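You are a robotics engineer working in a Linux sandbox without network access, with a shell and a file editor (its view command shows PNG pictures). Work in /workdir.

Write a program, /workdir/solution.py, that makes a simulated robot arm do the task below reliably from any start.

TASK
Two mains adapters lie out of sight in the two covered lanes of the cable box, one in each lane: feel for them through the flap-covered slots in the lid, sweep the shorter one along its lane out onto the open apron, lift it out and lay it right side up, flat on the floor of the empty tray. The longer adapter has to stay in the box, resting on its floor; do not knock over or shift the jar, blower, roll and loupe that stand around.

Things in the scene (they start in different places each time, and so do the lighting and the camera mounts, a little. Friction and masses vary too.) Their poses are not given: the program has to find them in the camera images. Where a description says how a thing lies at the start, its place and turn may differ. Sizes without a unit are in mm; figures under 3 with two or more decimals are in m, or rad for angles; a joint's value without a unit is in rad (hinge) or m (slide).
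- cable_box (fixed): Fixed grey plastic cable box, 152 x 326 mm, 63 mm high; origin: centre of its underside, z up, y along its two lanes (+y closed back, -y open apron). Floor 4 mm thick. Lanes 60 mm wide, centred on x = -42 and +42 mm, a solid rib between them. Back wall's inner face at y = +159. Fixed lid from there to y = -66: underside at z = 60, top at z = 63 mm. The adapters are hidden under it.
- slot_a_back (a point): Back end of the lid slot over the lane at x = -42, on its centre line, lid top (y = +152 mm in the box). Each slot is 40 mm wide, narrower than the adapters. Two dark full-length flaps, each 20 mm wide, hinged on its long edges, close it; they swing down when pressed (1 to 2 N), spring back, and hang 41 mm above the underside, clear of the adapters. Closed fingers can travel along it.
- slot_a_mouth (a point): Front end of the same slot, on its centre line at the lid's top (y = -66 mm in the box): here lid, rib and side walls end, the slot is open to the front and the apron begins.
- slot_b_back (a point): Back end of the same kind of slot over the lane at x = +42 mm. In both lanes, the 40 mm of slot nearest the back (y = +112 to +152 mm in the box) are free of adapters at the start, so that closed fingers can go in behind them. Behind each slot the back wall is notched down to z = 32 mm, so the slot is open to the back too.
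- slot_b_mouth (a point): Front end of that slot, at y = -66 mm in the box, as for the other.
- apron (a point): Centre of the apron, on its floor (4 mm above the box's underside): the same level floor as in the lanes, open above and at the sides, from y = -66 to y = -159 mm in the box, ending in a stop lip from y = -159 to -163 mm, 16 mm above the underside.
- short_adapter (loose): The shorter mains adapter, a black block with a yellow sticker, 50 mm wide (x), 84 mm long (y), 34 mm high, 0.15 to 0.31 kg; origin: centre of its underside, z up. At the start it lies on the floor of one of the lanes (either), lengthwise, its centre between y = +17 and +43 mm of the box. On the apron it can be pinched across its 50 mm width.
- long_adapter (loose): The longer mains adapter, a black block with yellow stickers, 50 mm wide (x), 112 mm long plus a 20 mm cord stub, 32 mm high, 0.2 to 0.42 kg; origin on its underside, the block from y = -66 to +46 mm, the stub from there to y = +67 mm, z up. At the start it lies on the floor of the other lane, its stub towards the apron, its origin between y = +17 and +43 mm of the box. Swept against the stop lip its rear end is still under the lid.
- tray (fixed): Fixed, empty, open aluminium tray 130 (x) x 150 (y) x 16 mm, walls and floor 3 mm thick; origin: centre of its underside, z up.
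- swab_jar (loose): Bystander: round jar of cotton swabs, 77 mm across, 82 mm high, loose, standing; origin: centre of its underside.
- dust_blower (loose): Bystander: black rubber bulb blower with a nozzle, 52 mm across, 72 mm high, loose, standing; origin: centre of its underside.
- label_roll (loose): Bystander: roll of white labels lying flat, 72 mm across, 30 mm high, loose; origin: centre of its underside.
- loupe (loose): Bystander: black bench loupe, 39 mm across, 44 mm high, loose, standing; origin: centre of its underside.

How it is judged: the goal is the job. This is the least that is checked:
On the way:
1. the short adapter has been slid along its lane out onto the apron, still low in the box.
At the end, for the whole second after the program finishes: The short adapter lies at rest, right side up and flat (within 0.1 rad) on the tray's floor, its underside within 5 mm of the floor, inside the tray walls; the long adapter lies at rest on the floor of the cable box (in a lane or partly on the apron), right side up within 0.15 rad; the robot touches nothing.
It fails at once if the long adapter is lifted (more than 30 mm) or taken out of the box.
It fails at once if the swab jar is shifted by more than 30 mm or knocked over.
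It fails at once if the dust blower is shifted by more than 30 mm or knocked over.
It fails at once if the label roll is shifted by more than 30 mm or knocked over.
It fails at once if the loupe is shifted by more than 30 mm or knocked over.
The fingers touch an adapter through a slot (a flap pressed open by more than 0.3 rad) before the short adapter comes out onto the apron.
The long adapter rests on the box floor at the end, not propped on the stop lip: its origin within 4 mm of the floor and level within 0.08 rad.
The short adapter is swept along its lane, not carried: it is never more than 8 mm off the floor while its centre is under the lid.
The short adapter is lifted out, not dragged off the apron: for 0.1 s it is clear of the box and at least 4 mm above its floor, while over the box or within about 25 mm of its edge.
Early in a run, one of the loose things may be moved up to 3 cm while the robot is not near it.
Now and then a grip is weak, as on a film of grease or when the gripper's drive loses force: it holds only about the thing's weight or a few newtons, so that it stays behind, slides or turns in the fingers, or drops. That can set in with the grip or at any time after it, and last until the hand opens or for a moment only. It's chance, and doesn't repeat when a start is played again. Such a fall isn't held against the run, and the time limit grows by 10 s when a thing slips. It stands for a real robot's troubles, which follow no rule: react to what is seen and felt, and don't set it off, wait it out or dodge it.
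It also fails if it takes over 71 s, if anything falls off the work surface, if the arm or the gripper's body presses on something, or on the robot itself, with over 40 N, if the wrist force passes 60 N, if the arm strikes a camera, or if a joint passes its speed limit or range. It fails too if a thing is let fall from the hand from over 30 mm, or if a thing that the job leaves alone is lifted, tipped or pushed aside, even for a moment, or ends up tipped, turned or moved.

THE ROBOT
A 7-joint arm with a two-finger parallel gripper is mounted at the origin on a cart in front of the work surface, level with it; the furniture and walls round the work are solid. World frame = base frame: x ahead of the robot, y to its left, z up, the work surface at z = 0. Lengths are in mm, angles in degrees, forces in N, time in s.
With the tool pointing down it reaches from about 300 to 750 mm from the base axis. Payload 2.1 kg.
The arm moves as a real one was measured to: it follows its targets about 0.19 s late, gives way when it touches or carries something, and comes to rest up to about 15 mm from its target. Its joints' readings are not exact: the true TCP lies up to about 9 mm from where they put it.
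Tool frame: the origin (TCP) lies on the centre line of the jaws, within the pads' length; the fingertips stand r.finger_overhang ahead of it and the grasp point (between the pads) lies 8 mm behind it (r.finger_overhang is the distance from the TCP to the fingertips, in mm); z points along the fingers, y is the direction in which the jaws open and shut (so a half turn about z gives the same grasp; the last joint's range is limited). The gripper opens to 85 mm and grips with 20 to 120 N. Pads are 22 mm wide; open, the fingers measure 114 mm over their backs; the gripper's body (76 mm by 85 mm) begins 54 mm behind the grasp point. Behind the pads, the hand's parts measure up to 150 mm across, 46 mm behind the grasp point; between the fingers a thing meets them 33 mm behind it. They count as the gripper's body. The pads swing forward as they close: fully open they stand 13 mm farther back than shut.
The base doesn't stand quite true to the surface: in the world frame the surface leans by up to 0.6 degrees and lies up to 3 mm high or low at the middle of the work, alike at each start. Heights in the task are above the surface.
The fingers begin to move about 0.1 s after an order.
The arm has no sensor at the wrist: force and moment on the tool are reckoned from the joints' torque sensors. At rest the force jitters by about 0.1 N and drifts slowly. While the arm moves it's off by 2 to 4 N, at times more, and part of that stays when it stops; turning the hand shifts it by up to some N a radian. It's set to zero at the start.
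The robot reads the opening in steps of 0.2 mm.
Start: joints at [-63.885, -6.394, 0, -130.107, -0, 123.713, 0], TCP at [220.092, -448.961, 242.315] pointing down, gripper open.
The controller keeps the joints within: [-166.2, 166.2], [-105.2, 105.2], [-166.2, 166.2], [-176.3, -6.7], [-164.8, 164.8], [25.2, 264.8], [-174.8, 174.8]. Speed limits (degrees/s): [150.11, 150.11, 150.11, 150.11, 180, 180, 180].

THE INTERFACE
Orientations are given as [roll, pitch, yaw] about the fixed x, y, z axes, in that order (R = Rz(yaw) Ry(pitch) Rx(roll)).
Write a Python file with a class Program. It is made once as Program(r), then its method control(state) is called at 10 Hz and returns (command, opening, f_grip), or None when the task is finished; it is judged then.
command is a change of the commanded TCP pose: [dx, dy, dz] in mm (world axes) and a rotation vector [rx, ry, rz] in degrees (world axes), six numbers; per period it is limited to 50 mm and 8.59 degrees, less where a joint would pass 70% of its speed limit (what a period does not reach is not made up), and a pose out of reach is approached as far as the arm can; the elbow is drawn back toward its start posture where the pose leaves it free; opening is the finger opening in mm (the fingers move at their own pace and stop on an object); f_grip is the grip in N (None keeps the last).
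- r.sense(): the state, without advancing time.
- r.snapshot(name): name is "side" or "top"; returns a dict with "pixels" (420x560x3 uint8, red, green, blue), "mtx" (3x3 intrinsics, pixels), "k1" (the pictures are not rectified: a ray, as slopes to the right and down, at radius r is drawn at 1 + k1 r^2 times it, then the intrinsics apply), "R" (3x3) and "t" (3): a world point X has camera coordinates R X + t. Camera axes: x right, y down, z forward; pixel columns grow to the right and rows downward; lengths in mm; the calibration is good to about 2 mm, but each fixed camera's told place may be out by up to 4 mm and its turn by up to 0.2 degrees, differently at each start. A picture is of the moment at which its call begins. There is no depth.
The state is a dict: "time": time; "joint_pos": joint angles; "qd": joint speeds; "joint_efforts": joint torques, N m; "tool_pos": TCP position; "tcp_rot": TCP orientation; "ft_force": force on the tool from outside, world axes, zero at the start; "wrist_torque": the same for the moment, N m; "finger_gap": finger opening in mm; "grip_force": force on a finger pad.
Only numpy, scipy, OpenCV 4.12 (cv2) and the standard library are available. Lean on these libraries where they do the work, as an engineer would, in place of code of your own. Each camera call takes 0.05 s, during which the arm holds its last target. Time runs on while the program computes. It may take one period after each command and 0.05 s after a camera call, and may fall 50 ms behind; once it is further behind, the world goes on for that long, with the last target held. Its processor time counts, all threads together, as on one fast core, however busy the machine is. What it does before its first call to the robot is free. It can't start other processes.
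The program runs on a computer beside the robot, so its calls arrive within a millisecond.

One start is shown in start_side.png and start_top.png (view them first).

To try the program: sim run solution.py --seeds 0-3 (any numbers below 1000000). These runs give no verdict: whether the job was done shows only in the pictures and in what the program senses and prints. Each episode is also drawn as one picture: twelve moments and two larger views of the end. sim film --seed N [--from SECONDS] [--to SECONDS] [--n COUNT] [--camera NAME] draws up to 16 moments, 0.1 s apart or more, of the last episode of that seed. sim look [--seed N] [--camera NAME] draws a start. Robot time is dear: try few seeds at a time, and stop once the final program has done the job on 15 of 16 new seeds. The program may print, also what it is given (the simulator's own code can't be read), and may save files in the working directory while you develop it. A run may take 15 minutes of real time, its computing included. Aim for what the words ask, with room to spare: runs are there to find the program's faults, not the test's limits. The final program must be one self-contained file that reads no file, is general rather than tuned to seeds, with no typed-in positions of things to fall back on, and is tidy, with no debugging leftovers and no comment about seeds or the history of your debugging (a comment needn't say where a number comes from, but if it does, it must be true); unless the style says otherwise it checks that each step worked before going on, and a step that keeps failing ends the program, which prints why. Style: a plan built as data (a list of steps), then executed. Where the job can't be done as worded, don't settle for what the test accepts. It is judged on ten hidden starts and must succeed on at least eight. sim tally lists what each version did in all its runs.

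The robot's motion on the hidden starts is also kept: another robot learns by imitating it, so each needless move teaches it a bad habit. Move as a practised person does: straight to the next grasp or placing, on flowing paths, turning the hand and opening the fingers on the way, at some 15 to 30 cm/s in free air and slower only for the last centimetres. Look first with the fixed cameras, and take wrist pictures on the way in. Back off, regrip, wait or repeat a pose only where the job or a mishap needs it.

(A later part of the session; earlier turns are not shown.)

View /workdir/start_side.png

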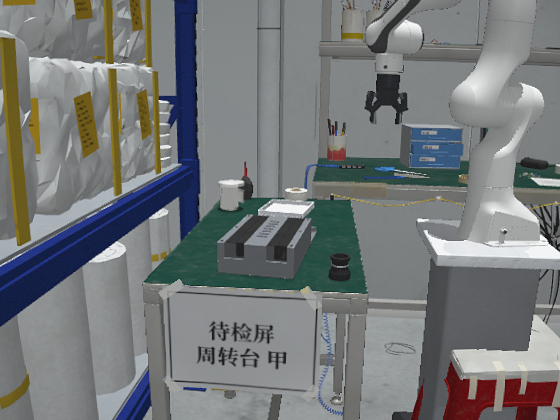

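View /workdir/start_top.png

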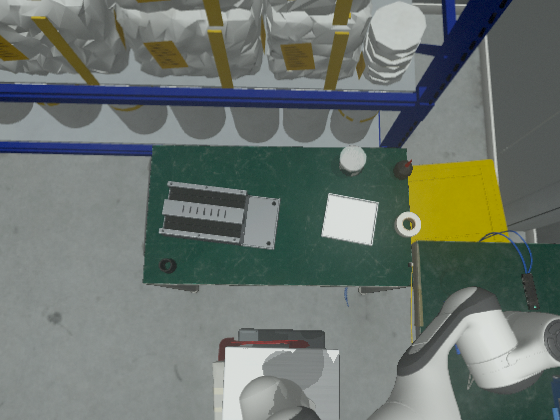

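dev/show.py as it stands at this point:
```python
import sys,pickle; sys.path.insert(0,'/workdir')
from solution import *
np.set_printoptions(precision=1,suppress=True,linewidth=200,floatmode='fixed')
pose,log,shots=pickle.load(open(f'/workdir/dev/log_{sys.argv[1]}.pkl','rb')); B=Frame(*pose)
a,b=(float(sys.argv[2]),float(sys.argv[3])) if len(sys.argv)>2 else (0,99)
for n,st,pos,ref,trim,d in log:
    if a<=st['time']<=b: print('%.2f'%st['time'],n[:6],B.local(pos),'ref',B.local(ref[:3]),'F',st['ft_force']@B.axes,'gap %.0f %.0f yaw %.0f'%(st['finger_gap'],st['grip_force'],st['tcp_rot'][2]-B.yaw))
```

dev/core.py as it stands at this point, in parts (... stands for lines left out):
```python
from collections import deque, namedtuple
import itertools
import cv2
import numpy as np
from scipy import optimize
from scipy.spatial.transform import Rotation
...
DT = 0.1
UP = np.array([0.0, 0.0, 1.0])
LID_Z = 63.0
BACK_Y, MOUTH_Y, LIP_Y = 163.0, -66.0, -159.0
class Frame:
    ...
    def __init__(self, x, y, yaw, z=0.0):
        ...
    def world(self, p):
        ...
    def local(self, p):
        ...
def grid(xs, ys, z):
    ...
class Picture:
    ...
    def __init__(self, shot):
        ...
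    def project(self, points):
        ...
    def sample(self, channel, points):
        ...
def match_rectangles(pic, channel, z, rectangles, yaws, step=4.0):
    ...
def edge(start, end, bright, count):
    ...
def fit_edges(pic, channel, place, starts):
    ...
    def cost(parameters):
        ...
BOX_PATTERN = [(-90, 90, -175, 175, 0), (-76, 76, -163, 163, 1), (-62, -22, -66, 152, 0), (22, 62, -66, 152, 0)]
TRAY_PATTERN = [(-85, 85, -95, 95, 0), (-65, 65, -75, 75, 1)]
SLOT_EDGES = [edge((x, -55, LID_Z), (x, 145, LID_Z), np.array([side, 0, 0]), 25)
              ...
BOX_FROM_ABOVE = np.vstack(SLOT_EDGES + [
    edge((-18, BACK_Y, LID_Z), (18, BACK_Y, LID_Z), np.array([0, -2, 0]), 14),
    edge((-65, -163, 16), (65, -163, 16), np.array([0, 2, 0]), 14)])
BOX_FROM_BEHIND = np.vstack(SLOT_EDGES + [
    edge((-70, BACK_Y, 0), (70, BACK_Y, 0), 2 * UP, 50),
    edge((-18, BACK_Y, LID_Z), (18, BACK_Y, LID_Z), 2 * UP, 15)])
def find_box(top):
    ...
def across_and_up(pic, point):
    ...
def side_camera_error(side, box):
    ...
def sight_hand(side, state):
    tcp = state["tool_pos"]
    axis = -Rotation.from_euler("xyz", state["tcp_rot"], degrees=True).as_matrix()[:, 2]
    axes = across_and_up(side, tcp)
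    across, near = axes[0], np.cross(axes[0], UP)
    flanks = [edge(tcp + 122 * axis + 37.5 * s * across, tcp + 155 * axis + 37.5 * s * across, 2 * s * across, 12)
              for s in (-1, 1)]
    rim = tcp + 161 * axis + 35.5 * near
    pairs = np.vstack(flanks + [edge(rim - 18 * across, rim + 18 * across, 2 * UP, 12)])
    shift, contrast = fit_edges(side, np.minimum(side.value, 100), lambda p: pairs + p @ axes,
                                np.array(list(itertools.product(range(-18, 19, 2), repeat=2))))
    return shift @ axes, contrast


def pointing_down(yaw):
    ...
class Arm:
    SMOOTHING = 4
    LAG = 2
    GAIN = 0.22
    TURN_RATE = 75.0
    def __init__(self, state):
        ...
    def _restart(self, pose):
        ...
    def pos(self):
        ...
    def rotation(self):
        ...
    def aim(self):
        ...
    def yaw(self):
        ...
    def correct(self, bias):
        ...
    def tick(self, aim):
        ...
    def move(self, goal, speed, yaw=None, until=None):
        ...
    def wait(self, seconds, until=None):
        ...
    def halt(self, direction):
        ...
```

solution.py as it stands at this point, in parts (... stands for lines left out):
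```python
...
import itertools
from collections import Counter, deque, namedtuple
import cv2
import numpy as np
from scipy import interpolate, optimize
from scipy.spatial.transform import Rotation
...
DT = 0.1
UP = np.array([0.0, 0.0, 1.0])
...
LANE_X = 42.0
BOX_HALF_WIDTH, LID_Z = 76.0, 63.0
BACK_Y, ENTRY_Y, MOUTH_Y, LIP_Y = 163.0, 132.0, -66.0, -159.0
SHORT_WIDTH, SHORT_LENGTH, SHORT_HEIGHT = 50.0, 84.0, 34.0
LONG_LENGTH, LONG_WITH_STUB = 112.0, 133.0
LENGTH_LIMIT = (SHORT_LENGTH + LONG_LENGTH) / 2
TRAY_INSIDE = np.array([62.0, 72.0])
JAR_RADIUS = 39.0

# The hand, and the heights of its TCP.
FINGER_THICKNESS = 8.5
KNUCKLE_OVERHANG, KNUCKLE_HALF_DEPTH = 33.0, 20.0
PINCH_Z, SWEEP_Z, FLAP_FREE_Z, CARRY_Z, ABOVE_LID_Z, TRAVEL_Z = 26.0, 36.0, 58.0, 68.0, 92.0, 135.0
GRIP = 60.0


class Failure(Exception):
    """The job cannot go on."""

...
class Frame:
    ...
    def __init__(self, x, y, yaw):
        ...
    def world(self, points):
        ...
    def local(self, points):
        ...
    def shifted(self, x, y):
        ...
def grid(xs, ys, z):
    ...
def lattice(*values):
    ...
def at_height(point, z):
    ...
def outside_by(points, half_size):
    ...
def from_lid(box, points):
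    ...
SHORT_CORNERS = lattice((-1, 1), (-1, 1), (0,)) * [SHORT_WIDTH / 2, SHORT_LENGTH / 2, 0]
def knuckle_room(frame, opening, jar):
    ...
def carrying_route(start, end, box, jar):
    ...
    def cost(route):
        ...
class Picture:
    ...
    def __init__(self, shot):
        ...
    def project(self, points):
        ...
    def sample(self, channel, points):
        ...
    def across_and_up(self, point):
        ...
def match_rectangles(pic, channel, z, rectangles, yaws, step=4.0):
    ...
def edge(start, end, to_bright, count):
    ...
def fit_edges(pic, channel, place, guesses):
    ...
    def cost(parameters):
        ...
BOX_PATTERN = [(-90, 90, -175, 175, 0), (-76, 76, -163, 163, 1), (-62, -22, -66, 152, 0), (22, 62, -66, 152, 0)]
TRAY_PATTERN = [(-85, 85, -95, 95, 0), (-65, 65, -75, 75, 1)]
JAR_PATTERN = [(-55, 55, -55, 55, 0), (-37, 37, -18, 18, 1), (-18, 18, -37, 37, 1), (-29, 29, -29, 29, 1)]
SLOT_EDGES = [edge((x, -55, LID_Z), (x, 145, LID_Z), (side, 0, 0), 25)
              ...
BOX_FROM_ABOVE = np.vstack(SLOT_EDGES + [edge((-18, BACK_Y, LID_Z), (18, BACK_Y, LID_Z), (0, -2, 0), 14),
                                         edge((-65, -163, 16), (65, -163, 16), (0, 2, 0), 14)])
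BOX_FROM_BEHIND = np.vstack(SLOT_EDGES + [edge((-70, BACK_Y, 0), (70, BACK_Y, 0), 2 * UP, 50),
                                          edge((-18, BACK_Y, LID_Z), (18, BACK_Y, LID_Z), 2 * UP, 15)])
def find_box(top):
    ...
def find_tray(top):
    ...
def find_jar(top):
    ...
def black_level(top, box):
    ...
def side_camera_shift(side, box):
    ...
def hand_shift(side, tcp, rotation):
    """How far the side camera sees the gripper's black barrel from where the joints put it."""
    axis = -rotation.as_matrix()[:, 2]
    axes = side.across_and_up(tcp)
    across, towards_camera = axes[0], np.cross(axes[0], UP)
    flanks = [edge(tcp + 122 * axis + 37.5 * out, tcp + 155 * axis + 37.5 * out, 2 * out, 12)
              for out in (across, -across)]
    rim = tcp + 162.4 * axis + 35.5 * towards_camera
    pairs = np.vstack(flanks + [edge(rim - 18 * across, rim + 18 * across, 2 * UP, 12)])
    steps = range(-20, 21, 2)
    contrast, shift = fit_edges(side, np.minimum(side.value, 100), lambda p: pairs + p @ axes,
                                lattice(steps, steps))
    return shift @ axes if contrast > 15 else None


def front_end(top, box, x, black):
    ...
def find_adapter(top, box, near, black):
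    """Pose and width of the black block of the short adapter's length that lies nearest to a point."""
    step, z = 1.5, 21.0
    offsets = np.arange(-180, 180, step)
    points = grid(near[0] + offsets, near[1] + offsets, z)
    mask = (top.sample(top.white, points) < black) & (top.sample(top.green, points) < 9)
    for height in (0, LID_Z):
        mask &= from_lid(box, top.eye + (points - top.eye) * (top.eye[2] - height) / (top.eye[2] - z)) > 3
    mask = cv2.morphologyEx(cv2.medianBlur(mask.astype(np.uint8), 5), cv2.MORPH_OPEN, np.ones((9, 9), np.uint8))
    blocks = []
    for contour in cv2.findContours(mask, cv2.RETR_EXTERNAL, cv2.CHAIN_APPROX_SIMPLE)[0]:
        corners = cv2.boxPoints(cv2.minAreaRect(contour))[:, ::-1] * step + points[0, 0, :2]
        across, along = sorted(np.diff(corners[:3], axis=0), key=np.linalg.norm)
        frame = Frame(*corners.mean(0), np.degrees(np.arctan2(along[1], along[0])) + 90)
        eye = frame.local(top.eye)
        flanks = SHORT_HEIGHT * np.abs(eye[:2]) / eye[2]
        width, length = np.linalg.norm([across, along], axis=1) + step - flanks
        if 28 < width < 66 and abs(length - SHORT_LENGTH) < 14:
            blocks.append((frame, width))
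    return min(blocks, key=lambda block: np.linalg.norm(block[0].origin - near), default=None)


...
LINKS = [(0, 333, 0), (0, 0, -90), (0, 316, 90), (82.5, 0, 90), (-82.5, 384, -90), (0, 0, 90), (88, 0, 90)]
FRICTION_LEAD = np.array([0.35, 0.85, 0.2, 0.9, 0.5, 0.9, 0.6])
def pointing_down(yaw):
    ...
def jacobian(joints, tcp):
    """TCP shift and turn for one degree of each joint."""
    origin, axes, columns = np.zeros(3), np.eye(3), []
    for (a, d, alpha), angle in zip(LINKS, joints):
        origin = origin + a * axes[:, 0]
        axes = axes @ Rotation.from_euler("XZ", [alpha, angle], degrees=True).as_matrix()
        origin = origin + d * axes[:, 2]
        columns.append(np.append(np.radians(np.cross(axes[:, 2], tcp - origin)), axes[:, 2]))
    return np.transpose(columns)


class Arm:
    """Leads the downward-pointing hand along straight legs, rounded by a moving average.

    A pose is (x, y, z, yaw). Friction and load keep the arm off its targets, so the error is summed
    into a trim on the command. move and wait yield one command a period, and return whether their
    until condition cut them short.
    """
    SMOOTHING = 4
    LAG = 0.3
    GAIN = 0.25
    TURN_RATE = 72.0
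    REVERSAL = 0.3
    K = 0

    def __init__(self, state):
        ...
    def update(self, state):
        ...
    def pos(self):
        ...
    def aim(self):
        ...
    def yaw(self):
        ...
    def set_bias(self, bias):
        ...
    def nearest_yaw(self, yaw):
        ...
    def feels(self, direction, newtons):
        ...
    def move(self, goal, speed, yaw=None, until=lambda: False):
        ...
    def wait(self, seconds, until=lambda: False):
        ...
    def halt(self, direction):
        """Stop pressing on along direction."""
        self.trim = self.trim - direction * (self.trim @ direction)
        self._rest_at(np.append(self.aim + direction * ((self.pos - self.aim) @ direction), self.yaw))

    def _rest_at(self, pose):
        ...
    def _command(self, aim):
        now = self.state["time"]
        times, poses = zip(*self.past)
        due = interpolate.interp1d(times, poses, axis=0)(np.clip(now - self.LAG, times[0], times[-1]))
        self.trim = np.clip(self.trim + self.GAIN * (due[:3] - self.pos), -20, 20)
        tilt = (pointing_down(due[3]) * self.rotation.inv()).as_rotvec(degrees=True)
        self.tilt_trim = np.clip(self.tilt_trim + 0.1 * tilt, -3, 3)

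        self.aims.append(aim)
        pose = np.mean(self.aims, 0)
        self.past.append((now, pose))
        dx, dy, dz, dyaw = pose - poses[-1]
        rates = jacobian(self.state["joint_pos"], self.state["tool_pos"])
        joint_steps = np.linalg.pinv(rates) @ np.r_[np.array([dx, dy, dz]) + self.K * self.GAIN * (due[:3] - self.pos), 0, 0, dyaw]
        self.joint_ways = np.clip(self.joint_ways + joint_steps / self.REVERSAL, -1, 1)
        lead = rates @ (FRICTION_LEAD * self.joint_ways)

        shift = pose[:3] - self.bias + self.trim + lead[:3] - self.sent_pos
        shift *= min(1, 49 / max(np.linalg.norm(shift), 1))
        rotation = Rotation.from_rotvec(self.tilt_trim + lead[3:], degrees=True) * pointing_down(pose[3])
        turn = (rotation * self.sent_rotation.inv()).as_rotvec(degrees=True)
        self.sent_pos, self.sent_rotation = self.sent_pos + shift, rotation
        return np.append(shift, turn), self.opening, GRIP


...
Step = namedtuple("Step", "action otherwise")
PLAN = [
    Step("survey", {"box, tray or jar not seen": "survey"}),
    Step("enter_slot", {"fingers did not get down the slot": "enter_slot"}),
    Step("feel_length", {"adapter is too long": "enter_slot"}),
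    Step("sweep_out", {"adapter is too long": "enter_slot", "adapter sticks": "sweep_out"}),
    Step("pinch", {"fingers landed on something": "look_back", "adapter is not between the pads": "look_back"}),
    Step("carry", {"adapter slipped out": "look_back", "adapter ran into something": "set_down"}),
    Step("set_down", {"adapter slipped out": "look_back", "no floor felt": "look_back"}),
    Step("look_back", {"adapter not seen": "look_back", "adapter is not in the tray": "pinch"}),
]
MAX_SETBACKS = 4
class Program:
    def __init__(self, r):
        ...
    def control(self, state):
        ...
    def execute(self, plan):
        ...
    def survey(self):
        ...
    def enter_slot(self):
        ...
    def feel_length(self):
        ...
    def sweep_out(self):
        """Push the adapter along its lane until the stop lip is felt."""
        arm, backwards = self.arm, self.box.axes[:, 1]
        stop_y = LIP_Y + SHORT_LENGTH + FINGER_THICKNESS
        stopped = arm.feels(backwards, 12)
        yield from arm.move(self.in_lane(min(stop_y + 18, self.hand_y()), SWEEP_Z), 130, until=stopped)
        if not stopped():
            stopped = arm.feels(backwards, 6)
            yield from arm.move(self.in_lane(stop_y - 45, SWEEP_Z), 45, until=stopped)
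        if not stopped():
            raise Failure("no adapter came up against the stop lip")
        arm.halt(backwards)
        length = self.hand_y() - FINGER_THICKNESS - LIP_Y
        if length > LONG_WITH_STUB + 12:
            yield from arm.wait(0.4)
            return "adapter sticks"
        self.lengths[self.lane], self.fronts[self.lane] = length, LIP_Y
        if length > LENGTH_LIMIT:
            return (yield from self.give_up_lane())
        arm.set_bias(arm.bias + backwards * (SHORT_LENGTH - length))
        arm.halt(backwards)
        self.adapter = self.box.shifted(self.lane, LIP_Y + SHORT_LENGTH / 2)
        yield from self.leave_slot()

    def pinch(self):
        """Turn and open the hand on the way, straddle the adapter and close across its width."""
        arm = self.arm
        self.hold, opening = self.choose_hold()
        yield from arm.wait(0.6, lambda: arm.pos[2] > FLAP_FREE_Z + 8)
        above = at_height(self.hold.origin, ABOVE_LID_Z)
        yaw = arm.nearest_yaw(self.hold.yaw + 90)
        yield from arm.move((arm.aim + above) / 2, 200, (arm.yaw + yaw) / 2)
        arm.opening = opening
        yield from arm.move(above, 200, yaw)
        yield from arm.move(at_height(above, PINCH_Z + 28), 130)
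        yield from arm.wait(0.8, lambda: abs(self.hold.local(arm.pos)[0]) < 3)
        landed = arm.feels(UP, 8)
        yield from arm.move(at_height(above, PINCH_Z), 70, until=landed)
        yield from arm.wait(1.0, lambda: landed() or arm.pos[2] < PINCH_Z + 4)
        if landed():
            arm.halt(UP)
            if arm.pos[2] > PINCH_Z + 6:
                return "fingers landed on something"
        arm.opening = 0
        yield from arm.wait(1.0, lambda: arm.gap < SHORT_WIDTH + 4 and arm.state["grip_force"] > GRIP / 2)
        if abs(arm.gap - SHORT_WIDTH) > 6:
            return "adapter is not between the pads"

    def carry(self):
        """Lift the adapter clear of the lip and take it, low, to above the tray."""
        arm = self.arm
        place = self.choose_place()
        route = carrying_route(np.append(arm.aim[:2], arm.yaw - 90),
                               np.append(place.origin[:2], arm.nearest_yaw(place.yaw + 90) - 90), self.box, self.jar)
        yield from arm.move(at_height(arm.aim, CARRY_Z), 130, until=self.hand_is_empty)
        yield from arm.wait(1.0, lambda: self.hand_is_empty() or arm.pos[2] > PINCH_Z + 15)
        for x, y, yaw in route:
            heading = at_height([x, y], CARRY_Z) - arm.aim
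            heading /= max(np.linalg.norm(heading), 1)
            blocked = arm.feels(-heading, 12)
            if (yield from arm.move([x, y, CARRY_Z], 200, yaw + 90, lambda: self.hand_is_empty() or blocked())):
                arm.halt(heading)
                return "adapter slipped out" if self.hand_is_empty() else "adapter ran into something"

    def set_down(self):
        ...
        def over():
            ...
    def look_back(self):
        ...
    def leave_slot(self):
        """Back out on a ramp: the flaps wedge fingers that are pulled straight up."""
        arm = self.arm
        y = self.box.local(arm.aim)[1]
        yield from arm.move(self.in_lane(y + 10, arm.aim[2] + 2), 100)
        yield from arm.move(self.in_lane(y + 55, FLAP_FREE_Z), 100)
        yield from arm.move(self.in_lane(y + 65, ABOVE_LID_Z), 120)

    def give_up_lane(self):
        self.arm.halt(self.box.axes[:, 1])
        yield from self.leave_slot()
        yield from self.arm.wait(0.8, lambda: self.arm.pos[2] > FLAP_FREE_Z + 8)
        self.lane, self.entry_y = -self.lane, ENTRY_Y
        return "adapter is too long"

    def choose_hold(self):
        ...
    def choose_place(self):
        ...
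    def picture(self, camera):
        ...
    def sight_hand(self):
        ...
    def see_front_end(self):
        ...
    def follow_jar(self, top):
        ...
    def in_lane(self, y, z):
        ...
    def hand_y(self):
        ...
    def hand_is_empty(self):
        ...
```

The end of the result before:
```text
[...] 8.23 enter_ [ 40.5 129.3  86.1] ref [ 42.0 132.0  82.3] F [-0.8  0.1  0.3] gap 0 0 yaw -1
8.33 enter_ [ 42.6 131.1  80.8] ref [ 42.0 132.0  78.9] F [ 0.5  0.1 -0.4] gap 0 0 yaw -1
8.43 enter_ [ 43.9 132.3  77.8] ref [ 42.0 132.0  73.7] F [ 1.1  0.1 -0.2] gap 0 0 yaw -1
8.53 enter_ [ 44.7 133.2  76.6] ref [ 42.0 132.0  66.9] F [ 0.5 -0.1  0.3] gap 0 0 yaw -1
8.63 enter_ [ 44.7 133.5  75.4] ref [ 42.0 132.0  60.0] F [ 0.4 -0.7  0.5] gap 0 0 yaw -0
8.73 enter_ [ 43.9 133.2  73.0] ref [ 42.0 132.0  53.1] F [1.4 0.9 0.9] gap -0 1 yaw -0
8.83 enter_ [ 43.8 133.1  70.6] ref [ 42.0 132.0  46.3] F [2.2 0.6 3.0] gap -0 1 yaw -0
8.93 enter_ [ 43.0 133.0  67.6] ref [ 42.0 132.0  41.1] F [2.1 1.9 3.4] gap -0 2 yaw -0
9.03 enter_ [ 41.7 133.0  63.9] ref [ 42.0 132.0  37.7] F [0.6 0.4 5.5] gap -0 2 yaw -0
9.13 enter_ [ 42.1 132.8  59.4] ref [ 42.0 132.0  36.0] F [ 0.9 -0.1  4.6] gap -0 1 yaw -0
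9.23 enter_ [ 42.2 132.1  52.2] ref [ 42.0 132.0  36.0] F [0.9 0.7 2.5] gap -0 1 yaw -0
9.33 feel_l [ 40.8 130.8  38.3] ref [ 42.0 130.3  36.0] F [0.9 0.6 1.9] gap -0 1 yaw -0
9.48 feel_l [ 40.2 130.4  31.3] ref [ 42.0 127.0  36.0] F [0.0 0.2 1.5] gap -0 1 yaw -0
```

```bash
cd /workdir; sed -i 's/^for ff,rev,K,gain,lag in .*/for ff,rev,K,gain,lag in itertools.product((.8,1),(.3,.6),(0,1),(.15,.25),(.26,.3)):/' dev/off.py; python3 dev/off.py
```

```text
0.8 0.3 0 0.15 0.26 [ 3.9   9.17 10.43  2.6 ]
0.8 0.3 0 0.15 0.3 [ 3.47  7.89 10.34  2.5 ]
0.8 0.3 0 0.25 0.26 [ 3.72  9.09 12.52  2.73]
0.8 0.3 0 0.25 0.3 [ 3.31  7.37 10.59  2.57]
0.8 0.3 1 0.15 0.26 [3.34 7.33 9.62 2.72]
0.8 0.3 1 0.15 0.3 [2.73 6.   8.56 2.57]
0.8 0.3 1 0.25 0.26 [ 3.25  7.06 10.18  3.02]
0.8 0.3 1 0.25 0.3 [2.8  5.86 7.91 2.69]
0.8 0.6 0 0.15 0.26 [ 4.02  9.72 10.9   2.42]
0.8 0.6 0 0.15 0.3 [3.16 6.98 9.11 2.37]
0.8 0.6 0 0.25 0.26 [ 4.09 10.43 13.65  2.55]
0.8 0.6 0 0.25 0.3 [3.32 7.59 9.53 2.44]
0.8 0.6 1 0.15 0.26 [ 3.61  8.6  10.32  2.49]
0.8 0.6 1 0.15 0.3 [2.91 6.48 8.49 2.37]
0.8 0.6 1 0.25 0.26 [ 3.51  8.1  10.74  2.68]
0.8 0.6 1 0.25 0.3 [3.01 6.6  8.77 2.49]
1 0.3 0 0.15 0.26 [ 3.87  9.37 11.01  2.91]
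1 0.3 0 0.15 0.3 [ 3.51  8.24 10.85  2.81]
1 0.3 0 0.25 0.26 [ 3.66  8.55 13.25  3.04]
1 0.3 0 0.25 0.3 [ 3.39  7.68 11.14  2.87]
1 0.3 1 0.15 0.26 [3.   6.68 9.53 3.12]
1 0.3 1 0.15 0.3 [2.48 5.7  8.14 2.91]
1 0.3 1 0.25 0.26 [2.85 6.55 9.8  3.37]
1 0.3 1 0.25 0.3 [2.5  5.64 7.83 3.02]
1 0.6 0 0.15 0.26 [ 4.08 10.29 11.71  2.67]
1 0.6 0 0.15 0.3 [3.22 7.45 9.66 2.62]
1 0.6 0 0.25 0.26 [ 4.28 10.58 15.19  2.8 ]
1 0.6 0 0.25 0.3 [ 3.41  7.73 10.86  2.69]
1 0.6 1 0.15 0.26 [ 3.46  8.48 10.81  2.77]
1 0.6 1 0.15 0.3 [2.8  6.47 8.41 2.63]
1 0.6 1 0.25 0.26 [ 3.29  8.01 10.76  2.96]
1 0.6 1 0.25 0.3 [2.83 6.71 8.65 2.81]
```

```bash
cd /workdir; python3 - <<'E'
s=open('solution.py').read()
def rep(a,b):
    global s
    assert s.count(a)==1,a
    s=s.replace(a,b)
rep("    REVERSAL = 0.3\n    K = 0\n","    REVERSAL = 0.35\n")
rep("GAIN = 0.25","GAIN = 0.2")
rep('''        self.trim = np.clip(self.trim + self.GAIN * (due[:3] - self.pos), -20, 20)
''','''        correction = self.GAIN * (due[:3] - self.pos)
        self.trim = np.clip(self.trim + correction, -15, 15)
''')
rep('''        dx, dy, dz, dyaw = pose - poses[-1]
''','''        advance = pose - poses[-1]
''')
rep("np.r_[np.array([dx, dy, dz]) + self.K * self.GAIN * (due[:3] - self.pos), 0, 0, dyaw]","np.r_[advance[:3] + correction, 0, 0, advance[3]]")
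rep('''        self.trim = self.trim - direction * (self.trim @ direction)
''','''        self.trim = self.trim - direction * (self.trim @ direction)
        self.joint_ways = np.zeros(7)
''')
rep("= 26.0, 36.0, 58.0, 68.0, 92.0, 135.0","= 25.0, 31.0, 68.0, 68.0, 92.0, 135.0")
rep("162.4 * axis","161 * axis")
rep('''        y = self.box.local(arm.aim)[1]
        yield from arm.move(self.in_lane(y + 10, arm.aim[2] + 2), 100)
        yield from arm.move(self.in_lane(y + 55, FLAP_FREE_Z), 100)
        yield from arm.move(self.in_lane(y + 65, ABOVE_LID_Z), 120)
''','''        for _ in range(MAX_SETBACKS):
            y, z = self.hand_y(), arm.pos[2]
            ramp_end = y + 10 + 2 * max(FLAP_FREE_Z - z, 15)
            wedged = arm.feels(-UP, 12)
            yield from arm.move(self.in_lane(y + 10, z), 100)
            yield from arm.move(self.in_lane(ramp_end, FLAP_FREE_Z), 140, until=wedged)
            yield from arm.move(self.in_lane(ramp_end + 18, ABOVE_LID_Z), 140, until=wedged)
            yield from arm.wait(1.0, lambda: wedged() or arm.pos[2] > FLAP_FREE_Z)
            if arm.pos[2] > FLAP_FREE_Z and not wedged():
                return
            arm.halt(UP)
            yield from arm.move(arm.aim + 15 * self.box.axes[:, 1] - 6 * UP, 60)
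        raise Failure("the fingers are wedged in the flaps")
''')
rep('''        yield from self.arm.wait(0.8, lambda: self.arm.pos[2] > FLAP_FREE_Z + 8)
''','')
rep('''        yield from arm.wait(0.6, lambda: arm.pos[2] > FLAP_FREE_Z + 8)
''','')
rep('''        self.adapter = self.box.shifted(self.lane, LIP_Y + SHORT_LENGTH / 2)
        yield from self.leave_slot()
''','''        self.adapter = self.box.shifted(self.lane, LIP_Y + SHORT_LENGTH / 2)
        yield from self.leave_slot()
        seen = find_adapter(self.picture("top"), self.box, self.adapter.origin, self.black)
        if seen and np.linalg.norm(seen[0].origin - self.adapter.origin) < 20:
            self.adapter = seen[0]
''')
rep("abs(length - SHORT_LENGTH) < 14","abs(length - SHORT_LENGTH) < 10")
rep('''        yield from arm.move(at_height(arm.aim, CARRY_Z), 130, until=self.hand_is_empty)
        yield from arm.wait(1.0, lambda: self.hand_is_empty() or arm.pos[2] > PINCH_Z + 15)
''','''        caught = arm.feels(-UP, 14)
        yield from arm.move(at_height(arm.aim, CARRY_Z), 130, until=self.hand_is_empty)
        yield from arm.wait(1.0, lambda: self.hand_is_empty() or caught() or arm.pos[2] > PINCH_Z + 25)
        if caught():
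            arm.halt(UP)
            yield from arm.move(arm.aim - 20 * self.box.axes[:, 1], 60)
            yield from arm.move(at_height(arm.aim, CARRY_Z), 100)
''')
open('solution.py','w').write(s)
E
sed -i "s/^                if n=='pinch':/                if n=='sweep_out' and out is None: print('   apron',s.box.local(s.adapter.origin),round((s.adapter.yaw-s.box.yaw+90)%180-90,1))\n&/" dev/mk.sh
bash dev/mk.sh; sim run dev/logged.py --seeds 1-2; python3 dev/show.py 496_73 2.8 30
```

```text
seed 1: ran (22.34 s, 0.09 s of it while the program computed)
  peaks (forces smoothed over 0.04 s; joint_speed as a share of its limit): {'wrist_N': 15.28, 'joint_speed': 0.47}
  printed:
       feel_length {-42: 113.0} {-42: -56.0} bias [-3.8  0.6  0.3]
    6.6 s, feel_length: adapter is too long
       feel_length {-42: 113.0, 42: 89.4} {-42: -56.0, 42: -23.0} bias [-3.8  0.6  0.3]
       sweep_out {-42: 113.0, 42: 78.9} {-42: -56.0, 42: -159.0} bias [-3.8  5.7  0.3]
       apron [  39.1 -115.     0. ] -1.5
       pinch gap 48.4 [-5.1  1.6 30.3] jar [ 112.7 -294.3    0. ]
       down [ 4.5  1.3 30.5]
       seen [4.4 3.  0. ] 2
    Done: the short adapter lies in the tray.
       log 496_73
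seed 2: ran (26.52 s, 0.07 s of it while the program computed)
  peaks (forces smoothed over 0.04 s; joint_speed as a share of its limit): {'wrist_N': 37.02, 'joint_speed': 0.26}
  printed:
       feel_length {-42: 115.4} {-42: -59.0} bias [0.2 0.1 4.6]
    7.3 s, feel_length: adapter is too long
       feel_length {-42: 115.4, 42: 90.6} {-42: -59.0, 42: -14.0} bias [0.2 0.1 4.6]
       sweep_out {-42: 115.4, 42: 81.8} {-42: -59.0, 42: -159.0} bias [0.2 2.2 4.6]
       apron [  35.8 -117.5    0. ] 0.5
       pinch gap 49.1 [-2.7 -1.  23.9] jar [ 196.1 -330.2    0. ]
       down [ 2.5 -0.4 22. ]
       seen [ 5.4 -1.1  0. ] 0
    Done: the short adapter lies in the tray.
       log 559_195
seed 1 drawn, picture: /workdir/pics/film_44_1.png
seed 2 drawn, picture: /workdir/pics/film_44_2.png
2 run
2.84 enter_ [-53.8  73.0 138.5] ref [-42.0 120.8 106.8] F [2.1 2.9 1.0] gap 0 0 yaw -3
2.94 enter_ [-46.3  90.8 128.8] ref [-42.0 128.2  96.9] F [2.3 4.4 0.9] gap 0 0 yaw -1
3.04 enter_ [-44.1 107.8 115.9] ref [-42.0 132.0  88.3] F [3.4 4.4 0.7] gap 0 0 yaw -0
3.14 enter_ [-46.9 121.7 101.0] ref [-42.0 132.0  81.0] F [ 2.9  5.3 -0.1] gap 0 0 yaw 0
3.24 enter_ [-49.9 130.8  87.8] ref [-42.0 132.0  74.1] F [ 2.5  4.7 -1.3] gap 0 0 yaw 0
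3.34 enter_ [-50.5 134.6  78.2] ref [-42.0 132.0  67.4] F [ 1.0  4.8 -0.5] gap 0 0 yaw 0
3.44 enter_ [-47.3 134.2  72.9] ref [-42.0 132.0  60.8] F [1.2 4.1 0.4] gap 0 0 yaw 0
3.54 enter_ [-42.3 132.3  70.6] ref [-42.0 132.0  54.2] F [1.6 5.0 0.2] gap -0 1 yaw -0
3.64 enter_ [-38.8 130.8  68.6] ref [-42.0 132.0  47.6] F [-0.0  4.8  1.8] gap -0 1 yaw -0
3.74 enter_ [-37.7 130.8  65.2] ref [-42.0 132.0  40.9] F [1.0 4.9 3.0] gap -0 2 yaw -0
3.84 enter_ [-35.9 130.8  61.8] ref [-42.0 132.0  36.0] F [0.1 5.3 6.0] gap -0 2 yaw -0
3.94 enter_ [-36.6 130.4  56.5] ref [-42.0 132.0  32.7] F [1.8 4.1 5.5] gap -0 1 yaw -0
4.04 enter_ [-39.0 130.2  47.6] ref [-42.0 132.0  31.0] F [2.9 4.7 1.7] gap -0 1 yaw -0
4.14 feel_l [-45.0 129.9  31.2] ref [-42.0 130.3  31.0] F [3.1 4.4 1.5] gap -0 1 yaw -0
4.29 feel_l [-47.9 130.0  23.3] ref [-42.0 126.9  31.0] F [3.5 4.7 2.5] gap -0 0 yaw -0
4.39 feel_l [-47.4 129.8  21.1] ref [-42.0 121.7  31.0] F [2.3 6.6 0.7] gap -0 1 yaw -0
4.49 feel_l [-47.1 129.2  21.2] ref [-42.0 114.8  31.0] F [ 1.7  7.2 -0.6] gap -0 1 yaw -0
4.59 feel_l [-46.1 126.4  21.8] ref [-42.0 108.0  31.0] F [ 0.3  8.0 -1.5] gap -0 1 yaw -0
4.69 feel_l [-44.1 120.7  23.2] ref [-42.0 101.1  31.0] F [ 0.9  7.6 -1.2] gap -0 1 yaw -1
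4.79 feel_l [-41.8 113.1  25.1] ref [-42.0  94.3  31.0] F [ 2.2  7.0 -0.6] gap -0 1 yaw -1
4.89 feel_l [-40.1 105.5  27.2] ref [-42.0  87.4  31.0] F [ 1.5  6.2 -0.1] gap -0 1 yaw -1
4.99 feel_l [-39.1  98.6  29.1] ref [-42.0  80.5  31.0] F [ 1.9  6.0 -0.7] gap -0 1 yaw -1
5.09 feel_l [-38.8  92.5  30.6] ref [-42.0  73.7  31.0] F [ 2.4  8.8 -1.2] gap -0 2 yaw -1
5.19 feel_l [-38.9  87.8  31.7] ref [-42.0  66.8  31.0] F [ 2.6  8.2 -0.3] gap -0 2 yaw -1
5.29 feel_l [-39.0  82.9  32.5] ref [-42.0  61.6  31.0] F [ 2.2  8.1 -0.7] gap -0 2 yaw -0
5.39 feel_l [-39.1  77.3  33.4] ref [-42.0  58.2  31.0] F [ 2.3  7.8 -0.1] gap -0 2 yaw -0
5.49 feel_l [-39.0  71.3  34.3] ref [-42.0  56.5  31.0] F [ 1.9  7.9 -0.2] gap -0 2 yaw -0
5.59 feel_l [-38.7  62.6  35.5] ref [-42.0  65.1  32.1] F [ 1.2  7.2 -0.2] gap -0 1 yaw -0
5.74 feel_l [-38.7  58.2  35.6] ref [-42.0  70.9  34.9] F [1.8 5.5 1.0] gap -0 1 yaw -0
5.84 feel_l [-38.9  58.6  35.5] ref [-42.0  79.9  39.2] F [2.1 1.2 0.5] gap 0 1 yaw -0
5.94 feel_l [-39.3  62.1  35.5] ref [-42.0  92.1  45.2] F [ 2.0  1.0 -0.0] gap 0 1 yaw 0
6.04 feel_l [-40.0  68.9  36.0] ref [-42.0 105.1  51.7] F [ 3.3  0.1 -0.4] gap 0 1 yaw 1
6.14 feel_l [-41.5  78.7  37.6] ref [-42.0 118.1  58.2] F [ 2.2  0.7 -1.8] gap 0 1 yaw 1
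6.24 feel_l [-43.0  91.3  41.2] ref [-42.0 130.1  66.1] F [ 2.7  0.9 -1.0] gap 0 1 yaw 1
6.34 feel_l [-44.3 105.2  46.8] ref [-42.0 141.1  75.4] F [ 1.8  0.4 -2.5] gap 0 1 yaw 1
6.44 feel_l [-44.5 118.6  54.8] ref [-42.0 148.9  83.0] F [ 2.2  2.7 -1.0] gap 0 0 yaw 0
6.54 feel_l [-39.9 133.1  67.0] ref [-42.0 153.4  89.0] F [ 2.6  4.6 -1.1] gap 0 0 yaw 0
6.64 enter_ [-34.1 146.4  81.3] ref [-37.8 154.4  92.4] F [3.0 4.8 0.3] gap 0 0 yaw 0
6.74 enter_ [-30.9 155.3  93.2] ref [-29.4 152.1  93.2] F [2.3 3.7 0.4] gap 0 0 yaw 0
6.84 enter_ [-30.2 159.3 100.7] ref [-16.8 148.5  94.4] F [ 2.5  5.3 -0.2] gap 0 0 yaw 0
6.94 enter_ [-31.6 157.9 101.3] ref [  0.0 143.8  96.0] F [3.2 5.2 0.9] gap 0 0 yaw 0
7.04 enter_ [-31.0 151.9  97.9] ref [ 16.8 139.1  97.6] F [ 1.6  4.2 -0.7] gap 0 0 yaw -0
7.14 enter_ [-23.5 144.3  95.5] ref [ 29.4 135.5  96.8] F [0.4 4.1 0.0] gap 0 0 yaw -0
7.24 enter_ [-10.0 137.8  95.0] ref [ 37.8 133.2  93.6] F [ 0.8  4.0 -0.5] gap 0 0 yaw -0
7.34 enter_ [  5.8 133.0  95.2] ref [ 42.0 132.0  90.0] F [2.2 3.7 0.7] gap 0 0 yaw -0
7.44 enter_ [ 20.2 130.1  94.1] ref [ 42.0 132.0  86.0] F [ 1.1  4.5 -0.6] gap 0 0 yaw -0
7.54 enter_ [ 31.1 128.9  90.8] ref [ 42.0 132.0  84.0] F [2.0 4.1 0.0] gap 0 0 yaw -0
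7.64 enter_ [ 38.4 129.3  86.4] ref [ 42.0 132.0  82.3] F [3.2 2.8 0.5] gap 0 0 yaw -1
7.74 enter_ [ 42.3 130.2  82.6] ref [ 42.0 132.0  79.0] F [2.7 3.2 1.1] gap 0 0 yaw -1
7.84 enter_ [ 44.5 130.9  80.4] ref [ 42.0 132.0  74.1] F [2.1 3.9 0.3] gap 0 0 yaw -1
7.94 enter_ [ 45.6 131.9  79.3] ref [ 42.0 132.0  67.4] F [2.3 2.8 0.8] gap 0 0 yaw -0
8.04 enter_ [ 44.9 132.7  77.4] ref [ 42.0 132.0  60.8] F [2.3 2.9 1.7] gap 0 0 yaw -0
8.14 enter_ [ 43.1 133.3  73.1] ref [ 42.0 132.0  54.2] F [3.4 4.5 1.8] gap 0 0 yaw -0
8.24 enter_ [ 42.3 133.4  66.8] ref [ 42.0 132.0  47.6] F [2.2 4.9 4.5] gap -0 2 yaw -0
8.34 enter_ [ 40.5 133.4  60.6] ref [ 42.0 132.0  40.9] F [2.8 2.8 5.5] gap -0 2 yaw -0
8.44 enter_ [ 39.7 133.5  54.7] ref [ 42.0 132.0  36.0] F [2.9 4.1 3.8] gap -0 1 yaw -0
8.54 enter_ [ 39.0 133.4  48.0] ref [ 42.0 132.0  32.7] F [2.5 3.7 2.6] gap -0 1 yaw -0
8.64 enter_ [ 38.6 133.4  40.4] ref [ 42.0 132.0  31.0] F [1.8 3.9 1.6] gap -0 1 yaw -0
8.74 feel_l [ 39.6 133.3  32.4] ref [ 42.0 130.3  31.0] F [2.8 4.0 1.4] gap -0 1 yaw -0
8.89 feel_l [ 41.0 133.2  30.9] ref [ 42.0 126.8  31.0] F [1.3 4.5 2.2] gap -0 1 yaw -0
8.99 feel_l [ 41.5 133.1  31.0] ref [ 42.0 121.6  31.0] F [0.6 6.1 0.4] gap -0 1 yaw -0
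9.09 feel_l [ 41.6 132.3  31.0] ref [ 42.0 114.6  31.0] F [1.5 6.3 0.1] gap -0 1 yaw -0
9.19 feel_l [ 42.2 129.2  31.0] ref [ 42.0 107.7  31.0] F [1.8 6.6 1.1] gap -0 1 yaw 0
9.29 feel_l [ 42.7 123.6  30.7] ref [ 42.0 100.7  31.0] F [2.1 8.4 0.3] gap -0 1 yaw 0
9.39 feel_l [ 43.3 116.5  30.2] ref [42.0 93.8 31.0] F [ 1.3  6.7 -0.5] gap -0 1 yaw 0
9.49 feel_l [ 44.7 108.6  30.3] ref [42.0 86.9 31.0] F [ 2.1  6.3 -0.4] gap -0 1 yaw 0
9.59 feel_l [ 46.1 100.5  30.8] ref [42.0 79.9 31.0] F [2.0 7.4 0.2] gap -0 1 yaw 0
9.69 feel_l [46.7 92.9 31.4] ref [42.0 74.7 31.0] F [2.9 7.1 0.3] gap -0 1 yaw 0
9.79 feel_l [46.7 85.9 31.9] ref [42.0 71.2 31.0] F [ 0.8  6.3 -0.2] gap -0 1 yaw -0
9.89 feel_l [46.4 79.6 32.2] ref [42.0 69.5 31.0] F [ 1.7  7.0 -1.1] gap -0 1 yaw -0
9.99 sweep_ [45.4 73.1 32.3] ref [42.0 66.2 31.0] F [ 2.0  6.1 -1.3] gap -0 1 yaw -0
10.14 sweep_ [44.7 71.1 32.2] ref [42.0 59.7 31.0] F [3.3 6.1 0.4] gap -0 1 yaw -0
10.24 sweep_ [44.2 69.8 32.1] ref [42.0 49.8 31.0] F [ 3.3  6.4 -0.2] gap -0 1 yaw -0
10.34 sweep_ [43.5 67.0 32.0] ref [42.0 36.7 31.0] F [2.9 6.7 0.2] gap -0 1 yaw -0
10.44 sweep_ [42.8 60.9 31.8] ref [42.0 23.6 31.0] F [3.0 7.8 0.9] gap -0 1 yaw -0
10.54 sweep_ [42.4 51.6 31.8] ref [42.0 10.5 31.0] F [ 1.9  8.6 -0.8] gap -0 2 yaw 0
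10.64 sweep_ [42.2 38.7 31.8] ref [42.0 -2.6 31.0] F [1.8 7.9 0.5] gap -0 2 yaw 0
10.74 sweep_ [41.9 23.9 31.8] ref [ 42.0 -15.7  31.0] F [3.0 7.0 0.7] gap -0 2 yaw -0
10.84 sweep_ [41.3  9.0 31.8] ref [ 42.0 -28.8  31.0] F [3.3 7.9 0.2] gap -0 2 yaw -0
10.94 sweep_ [40.4 -5.1 31.8] ref [ 42.0 -39.8  31.0] F [ 2.7  7.5 -0.5] gap -0 1 yaw -0
11.04 sweep_ [ 39.2 -18.3  31.8] ref [ 42.0 -48.6  31.0] F [ 2.9  7.7 -1.3] gap -0 1 yaw -0
11.14 sweep_ [ 38.7 -30.4  32.4] ref [ 42.0 -55.2  31.0] F [ 2.0  6.4 -1.5] gap -0 1 yaw -0
11.24 sweep_ [ 39.0 -40.6  33.2] ref [ 42.0 -59.7  31.0] F [ 1.3  6.4 -1.1] gap -0 1 yaw -0
11.34 sweep_ [ 39.5 -48.4  32.9] ref [ 42.0 -64.2  31.0] F [2.3 8.0 1.8] gap -0 2 yaw -0
11.44 sweep_ [ 40.1 -53.7  32.2] ref [ 42.0 -68.8  31.0] F [1.7 6.8 1.6] gap -0 2 yaw -0
11.54 sweep_ [ 40.7 -57.6  31.4] ref [ 42.0 -73.2  31.0] F [2.1 7.7 1.8] gap -0 2 yaw -0
11.64 sweep_ [ 40.9 -61.3  30.7] ref [ 42.0 -77.8  31.0] F [2.1 7.5 1.7] gap -0 2 yaw 0
11.74 sweep_ [ 40.7 -65.3  30.1] ref [ 42.0 -82.2  31.0] F [2.7 7.9 0.9] gap -0 2 yaw 0
11.84 sweep_ [ 40.5 -69.8  29.7] ref [ 42.0 -86.8  31.0] F [1.6 6.5 1.9] gap -0 2 yaw 0
11.94 sweep_ [ 40.0 -71.2  29.7] ref [ 42.0 -91.2  31.0] F [ 2.3 11.5  1.9] gap -0 5 yaw 0
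12.04 sweep_ [ 40.0 -71.4  29.7] ref [ 42.0 -95.8  31.0] F [ 1.8 13.4  2.6] gap -0 6 yaw 0
12.14 sweep_ [ 40.0 -66.5  29.8] ref [ 42.0 -64.0  30.7] F [ 1.6 16.0  2.4] gap -0 7 yaw 0
12.24 sweep_ [ 40.0 -66.4  29.9] ref [ 42.0 -58.3  32.0] F [ 1.0 15.3  2.0] gap -0 7 yaw 0
12.34 sweep_ [ 40.2 -65.3  29.9] ref [ 42.0 -49.5  34.9] F [ 2.8  0.7 -0.9] gap -0 1 yaw 0
12.44 sweep_ [ 40.5 -64.2  29.9] ref [ 42.0 -37.4  39.4] F [1.2 0.3 0.9] gap 0 1 yaw 0
12.54 sweep_ [ 41.4 -59.6  30.1] ref [ 42.0 -24.7  45.7] F [1.6 0.4 0.1] gap 0 1 yaw 0
12.64 sweep_ [ 42.4 -50.6  31.1] ref [ 42.0 -11.9  52.1] F [ 1.6  1.3 -0.2] gap 0 1 yaw 1
12.74 sweep_ [ 44.0 -37.9  34.1] ref [42.0  0.8 58.5] F [ 1.4  0.8 -0.6] gap 0 1 yaw 1
12.84 sweep_ [ 45.4 -23.5  39.1] ref [42.0 12.6 66.2] F [ 2.9  0.7 -1.4] gap 0 1 yaw 1
12.94 sweep_ [46.2 -9.5 45.9] ref [42.0 23.5 75.4] F [ 2.7  1.2 -1.9] gap 0 2 yaw 1
13.04 sweep_ [46.9  2.8 53.9] ref [42.0 31.1 83.0] F [ 3.9  0.4 -3.0] gap 0 2 yaw 1
13.14 sweep_ [46.0 15.2 63.1] ref [42.0 35.6 89.0] F [ 1.9  3.2 -0.7] gap 0 0 yaw 1
13.24 pinch [44.7 33.1 79.7] ref [41.9 34.7 92.0] F [ 3.5  4.3 -0.8] gap 0 0 yaw 1
13.39 pinch [43.5 39.7 88.9] ref [41.8 28.3 92.0] F [2.3 4.6 0.7] gap 0 0 yaw 1
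13.49 pinch [41.9 40.0 94.4] ref [41.6 18.8 92.0] F [2.4 4.9 0.7] gap 0 0 yaw 1
13.59 pinch [40.6 36.0 96.2] ref [41.4  6.0 92.0] F [ 2.2  4.4 -0.6] gap 0 0 yaw 3
13.69 pinch [38.8 27.4 95.3] ref [41.2 -6.7 92.0] F [ 2.2  6.2 -0.3] gap 0 0 yaw 7
13.79 pinch [36.7 14.8 94.1] ref [ 40.9 -19.4  92.0] F [ 2.7  5.7 -0.8] gap 0 0 yaw 12
13.89 pinch [35.2  0.2 93.4] ref [ 40.7 -32.2  92.0] F [ 0.7  5.2 -0.4] gap 0 0 yaw 19
13.99 pinch [ 33.8 -14.5  92.5] ref [ 40.4 -44.9  92.0] F [ 2.3  4.2 -0.2] gap 0 0 yaw 26
14.09 pinch [ 35.3 -27.8  92.6] ref [ 40.2 -57.7  92.0] F [ 1.5  6.5 -0.6] gap 13 0 yaw 33
14.19 pinch [ 38.7 -39.4  93.6] ref [ 40.0 -70.4  92.0] F [2.3 6.1 0.3] gap 28 0 yaw 40
14.29 pinch [ 41.1 -50.2  93.7] ref [ 39.7 -83.2  92.0] F [0.1 6.8 0.4] gap 43 0 yaw 47
14.39 pinch [ 41.9 -60.8  92.9] ref [ 39.5 -95.9  92.0] F [-0.3  5.8  0.4] gap 58 0 yaw 55
14.49 pinch [ 41.7 -71.7  91.8] ref [  39.3 -105.5   88.8] F [0.2 7.5 0.3] gap 72 0 yaw 62
14.59 pinch [ 41.1 -83.3  91.0] ref [  39.2 -111.8   82.2] F [ 0.3  8.1 -0.2] gap 80 0 yaw 70
14.69 pinch [ 41.3 -94.9  90.4] ref [  39.1 -115.0   72.5] F [-0.3  6.5  0.5] gap 80 0 yaw 76
14.79 pinch [  41.4 -104.8   88.9] ref [  39.1 -115.0   61.0] F [-0.5  6.1  0.6] gap 80 0 yaw 81
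14.89 pinch [  41.1 -111.5   84.8] ref [  39.1 -115.0   51.0] F [-1.4  6.6  1.0] gap 80 0 yaw 85
14.99 pinch [  39.4 -113.9   75.8] ref [  39.1 -115.0   42.5] F [-0.8  4.6  1.1] gap 80 0 yaw 86
15.09 pinch [  37.4 -113.0   62.7] ref [  39.1 -115.0   35.5] F [-1.2  5.2  1.6] gap 80 0 yaw 87
15.19 pinch [  35.5 -111.9   48.6] ref [  39.1 -115.0   30.2] F [-0.4  6.3 -0.2] gap 80 0 yaw 88
15.29 pinch [  34.7 -111.0   36.7] ref [  39.1 -115.0   26.8] F [-1.7  6.8 -0.3] gap 80 0 yaw 88
15.39 pinch [  35.9 -110.8   29.4] ref [  39.1 -115.0   25.0] F [-1.5  6.1 -0.2] gap 80 0 yaw 88
15.49 pinch [  39.1 -111.5   27.1] ref [  39.1 -115.0   25.0] F [-1.5  5.8  0.0] gap 80 0 yaw 88
15.59 pinch [  42.0 -113.2   27.6] ref [  39.1 -115.0   25.0] F [-2.1  6.1 -0.9] gap 80 0 yaw 88
15.69 pinch [  43.7 -115.2   28.9] ref [  39.1 -115.0   25.0] F [-1.8  6.6 -0.4] gap 67 0 yaw 88
15.79 pinch [  43.8 -116.7   29.3] ref [  39.1 -115.0   25.0] F [-4.8  8.0  1.7] gap 53 1 yaw 88
15.89 carry [  44.1 -116.8   30.3] ref [  39.1 -115.0   28.6] F [-2.5  6.8 -2.9] gap 48 65 yaw 89
15.99 carry [  43.6 -116.7   29.7] ref [  39.1 -115.0   35.8] F [-1.7  7.5  4.7] gap 48 66 yaw 89
16.09 carry [  43.6 -116.7   29.7] ref [  39.1 -115.0   46.5] F [-1.0  6.7  1.4] gap 48 66 yaw 89
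16.19 carry [  42.6 -116.6   29.9] ref [  39.1 -115.0   57.2] F [-1.5  6.5 -1.3] gap 48 65 yaw 89
16.29 carry [  39.0 -116.1   30.6] ref [  39.1 -115.0   64.4] F [-1.2  6.5 -3.5] gap 48 65 yaw 89
16.39 carry [  36.2 -115.5   34.9] ref [  39.1 -115.0   68.0] F [-1.5  5.8 -4.3] gap 48 65 yaw 89
16.49 carry [  35.7 -115.4   43.3] ref [  39.1 -115.0   68.0] F [-1.3  6.5 -3.8] gap 48 65 yaw 89
16.59 carry [  36.5 -115.3   53.3] ref [  35.1 -118.3   68.0] F [-1.4  6.5 -2.8] gap 48 65 yaw 89
16.69 carry [  38.1 -115.2   62.2] ref [  27.1 -124.7   68.0] F [-1.4  5.6 -2.2] gap 48 65 yaw 89
16.79 carry [  37.6 -115.9   67.5] ref [  15.0 -134.5   68.0] F [-0.7  6.1 -2.9] gap 48 65 yaw 89
16.89 carry [  33.2 -119.7   69.1] ref [  -1.0 -147.5   68.0] F [-0.4  6.7 -2.9] gap 48 65 yaw 88
16.99 carry [  25.4 -127.4   69.4] ref [ -17.1 -160.4   68.0] F [-0.3  6.8 -2.4] gap 48 65 yaw 87
17.09 carry [  14.8 -138.5   69.4] ref [ -33.1 -173.4   68.0] F [-0.3  7.1 -3.3] gap 48 65 yaw 85
17.19 carry [   0.7 -152.0   69.1] ref [ -49.2 -186.4   68.0] F [ 0.5  7.7 -3.9] gap 48 65 yaw 83
17.29 carry [ -15.6 -166.3   68.6] ref [ -65.2 -199.4   68.0] F [-0.5  5.8 -3.0] gap 48 65 yaw 81
17.39 carry [ -32.8 -179.9   68.3] ref [ -81.3 -212.3   68.0] F [-0.5  6.2 -2.4] gap 48 65 yaw 79
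17.49 carry [ -50.1 -192.3   68.3] ref [ -97.3 -225.3   68.0] F [-0.4  6.1 -2.8] gap 48 65 yaw 77
17.59 carry [ -67.2 -203.8   68.4] ref [-113.4 -238.3   68.0] F [ 0.7  6.6 -2.5] gap 48 65 yaw 76
17.69 set_do [ -83.9 -214.8   68.6] ref [-125.4 -248.0   68.0] F [ 0.0  6.8 -3.5] gap 48 65 yaw 74
17.79 set_do [-100.2 -225.9   68.8] ref [-133.4 -254.5   68.0] F [ 0.4  6.9 -1.8] gap 48 65 yaw 72
17.89 set_do [-115.5 -236.4   69.1] ref [-137.4 -257.8   68.0] F [-0.1  6.7 -2.8] gap 48 65 yaw 70
17.99 set_do [-127.7 -244.9   69.3] ref [-137.4 -257.8   65.6] F [-1.0  5.9 -2.4] gap 48 65 yaw 69
18.09 set_do [-135.7 -250.3   69.5] ref [-137.4 -257.8   60.8] F [-0.2  5.9 -2.5] gap 48 65 yaw 68
18.19 set_do [-140.0 -251.7   68.1] ref [-137.4 -257.8   53.5] F [ 0.3  5.0 -1.4] gap 48 65 yaw 67
18.29 set_do [-141.8 -250.8   65.2] ref [-137.4 -257.8   45.4] F [ 0.3  5.6 -2.3] gap 48 65 yaw 67
18.39 set_do [-141.0 -251.5   61.3] ref [-137.4 -257.8   38.8] F [-0.4  6.3 -1.1] gap 48 65 yaw 67
18.49 set_do [-138.8 -252.7   56.3] ref [-137.4 -257.8   33.8] F [-1.0  6.6 -2.1] gap 48 65 yaw 67
18.59 set_do [-136.5 -253.9   50.6] ref [-137.4 -257.8   30.2] F [ 0.1  6.3 -2.5] gap 48 65 yaw 67
18.69 set_do [-135.2 -254.9   44.2] ref [-137.4 -257.8   26.8] F [ 0.1  6.1 -1.9] gap 48 65 yaw 67
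18.79 set_do [-134.6 -255.8   38.0] ref [-137.4 -257.8   23.2] F [ 0.1  5.9 -2.8] gap 48 65 yaw 67
18.89 set_do [-134.6 -256.6   32.5] ref [-137.4 -257.8   19.8] F [-0.7  5.7 -1.9] gap 48 65 yaw 67
18.99 set_do [-133.4 -257.8   30.8] ref [-137.4 -257.8   16.2] F [ 0.1  5.1 -0.8] gap 48 65 yaw 67
19.09 look_b [-132.8 -258.3   30.5] ref [-137.4 -257.8   30.5] F [-2.5  7.0  8.3] gap 48 67 yaw 67
19.19 look_b [-132.8 -258.3   30.4] ref [-137.4 -257.8   30.5] F [-2.7  7.7 10.2] gap 48 67 yaw 67
19.29 look_b [-133.9 -257.7   29.2] ref [-137.4 -257.8   34.5] F [ 0.9  5.3 -0.5] gap 62 0 yaw 67
19.39 look_b [-135.6 -256.6   28.1] ref [-137.4 -257.8   42.4] F [ 1.3  5.0 -0.5] gap 68 0 yaw 67
19.49 look_b [-137.4 -255.6   27.2] ref [-137.4 -257.8   54.3] F [0.2 4.9 0.1] gap 68 0 yaw 67
19.59 look_b [-138.6 -254.9   28.5] ref [-137.4 -257.8   70.2] F [-0.3  5.5 -1.1] gap 68 0 yaw 67
19.69 look_b [-138.7 -254.4   34.5] ref [-137.4 -257.8   86.1] F [-1.8  5.7 -1.3] gap 68 0 yaw 67
19.79 look_b [-137.9 -253.7   46.1] ref [-137.4 -251.9   99.0] F [-0.1  5.2 -1.1] gap 68 0 yaw 67
19.89 look_b [-136.9 -253.3   62.5] ref [-137.4 -240.1  108.7] F [ 0.1  6.3 -0.6] gap 68 0 yaw 68
19.99 look_b [-135.9 -252.4   81.0] ref [-137.4 -222.4  115.4] F [-0.6  5.3 -0.7] gap 68 0 yaw 68
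20.09 look_b [-134.3 -248.6   98.4] ref [-137.4 -198.8  118.9] F [-0.1  5.1 -0.8] gap 68 0 yaw 68
20.19 look_b [-132.8 -238.5  111.4] ref [-137.4 -175.3  122.5] F [-0.3  4.7  1.2] gap 68 0 yaw 68
20.29 look_b [-130.7 -221.8  119.4] ref [-137.4 -151.7  126.1] F [-0.3  4.9 -0.0] gap 68 0 yaw 68
20.39 look_b [-129.0 -199.6  123.5] ref [-137.4 -128.1  129.6] F [ 0.4  5.3 -0.0] gap 68 0 yaw 68
20.49 look_b [-128.2 -175.0  126.2] ref [-137.4 -110.4  132.3] F [-0.6  5.3 -0.3] gap 68 0 yaw 68
20.59 look_b [-128.6 -150.9  128.8] ref [-137.4  -98.6  134.1] F [-0.2  5.5  0.5] gap 68 0 yaw 68
20.69 look_b [-130.3 -129.4  131.2] ref [-137.4  -92.8  135.0] F [-1.0  6.1  1.2] gap 68 0 yaw 68
20.79 look_b [-133.5 -112.7  133.3] ref [-137.4  -92.8  135.0] F [0.1 6.6 0.5] gap 68 0 yaw 68
20.89 look_b [-137.5 -101.8  134.7] ref [-137.4  -92.8  135.0] F [-0.1  5.9 -0.7] gap 68 0 yaw 68
20.99 look_b [-142.2  -96.6  136.0] ref [-137.4  -92.8  135.0] F [0.9 6.3 0.2] gap 68 0 yaw 67
```

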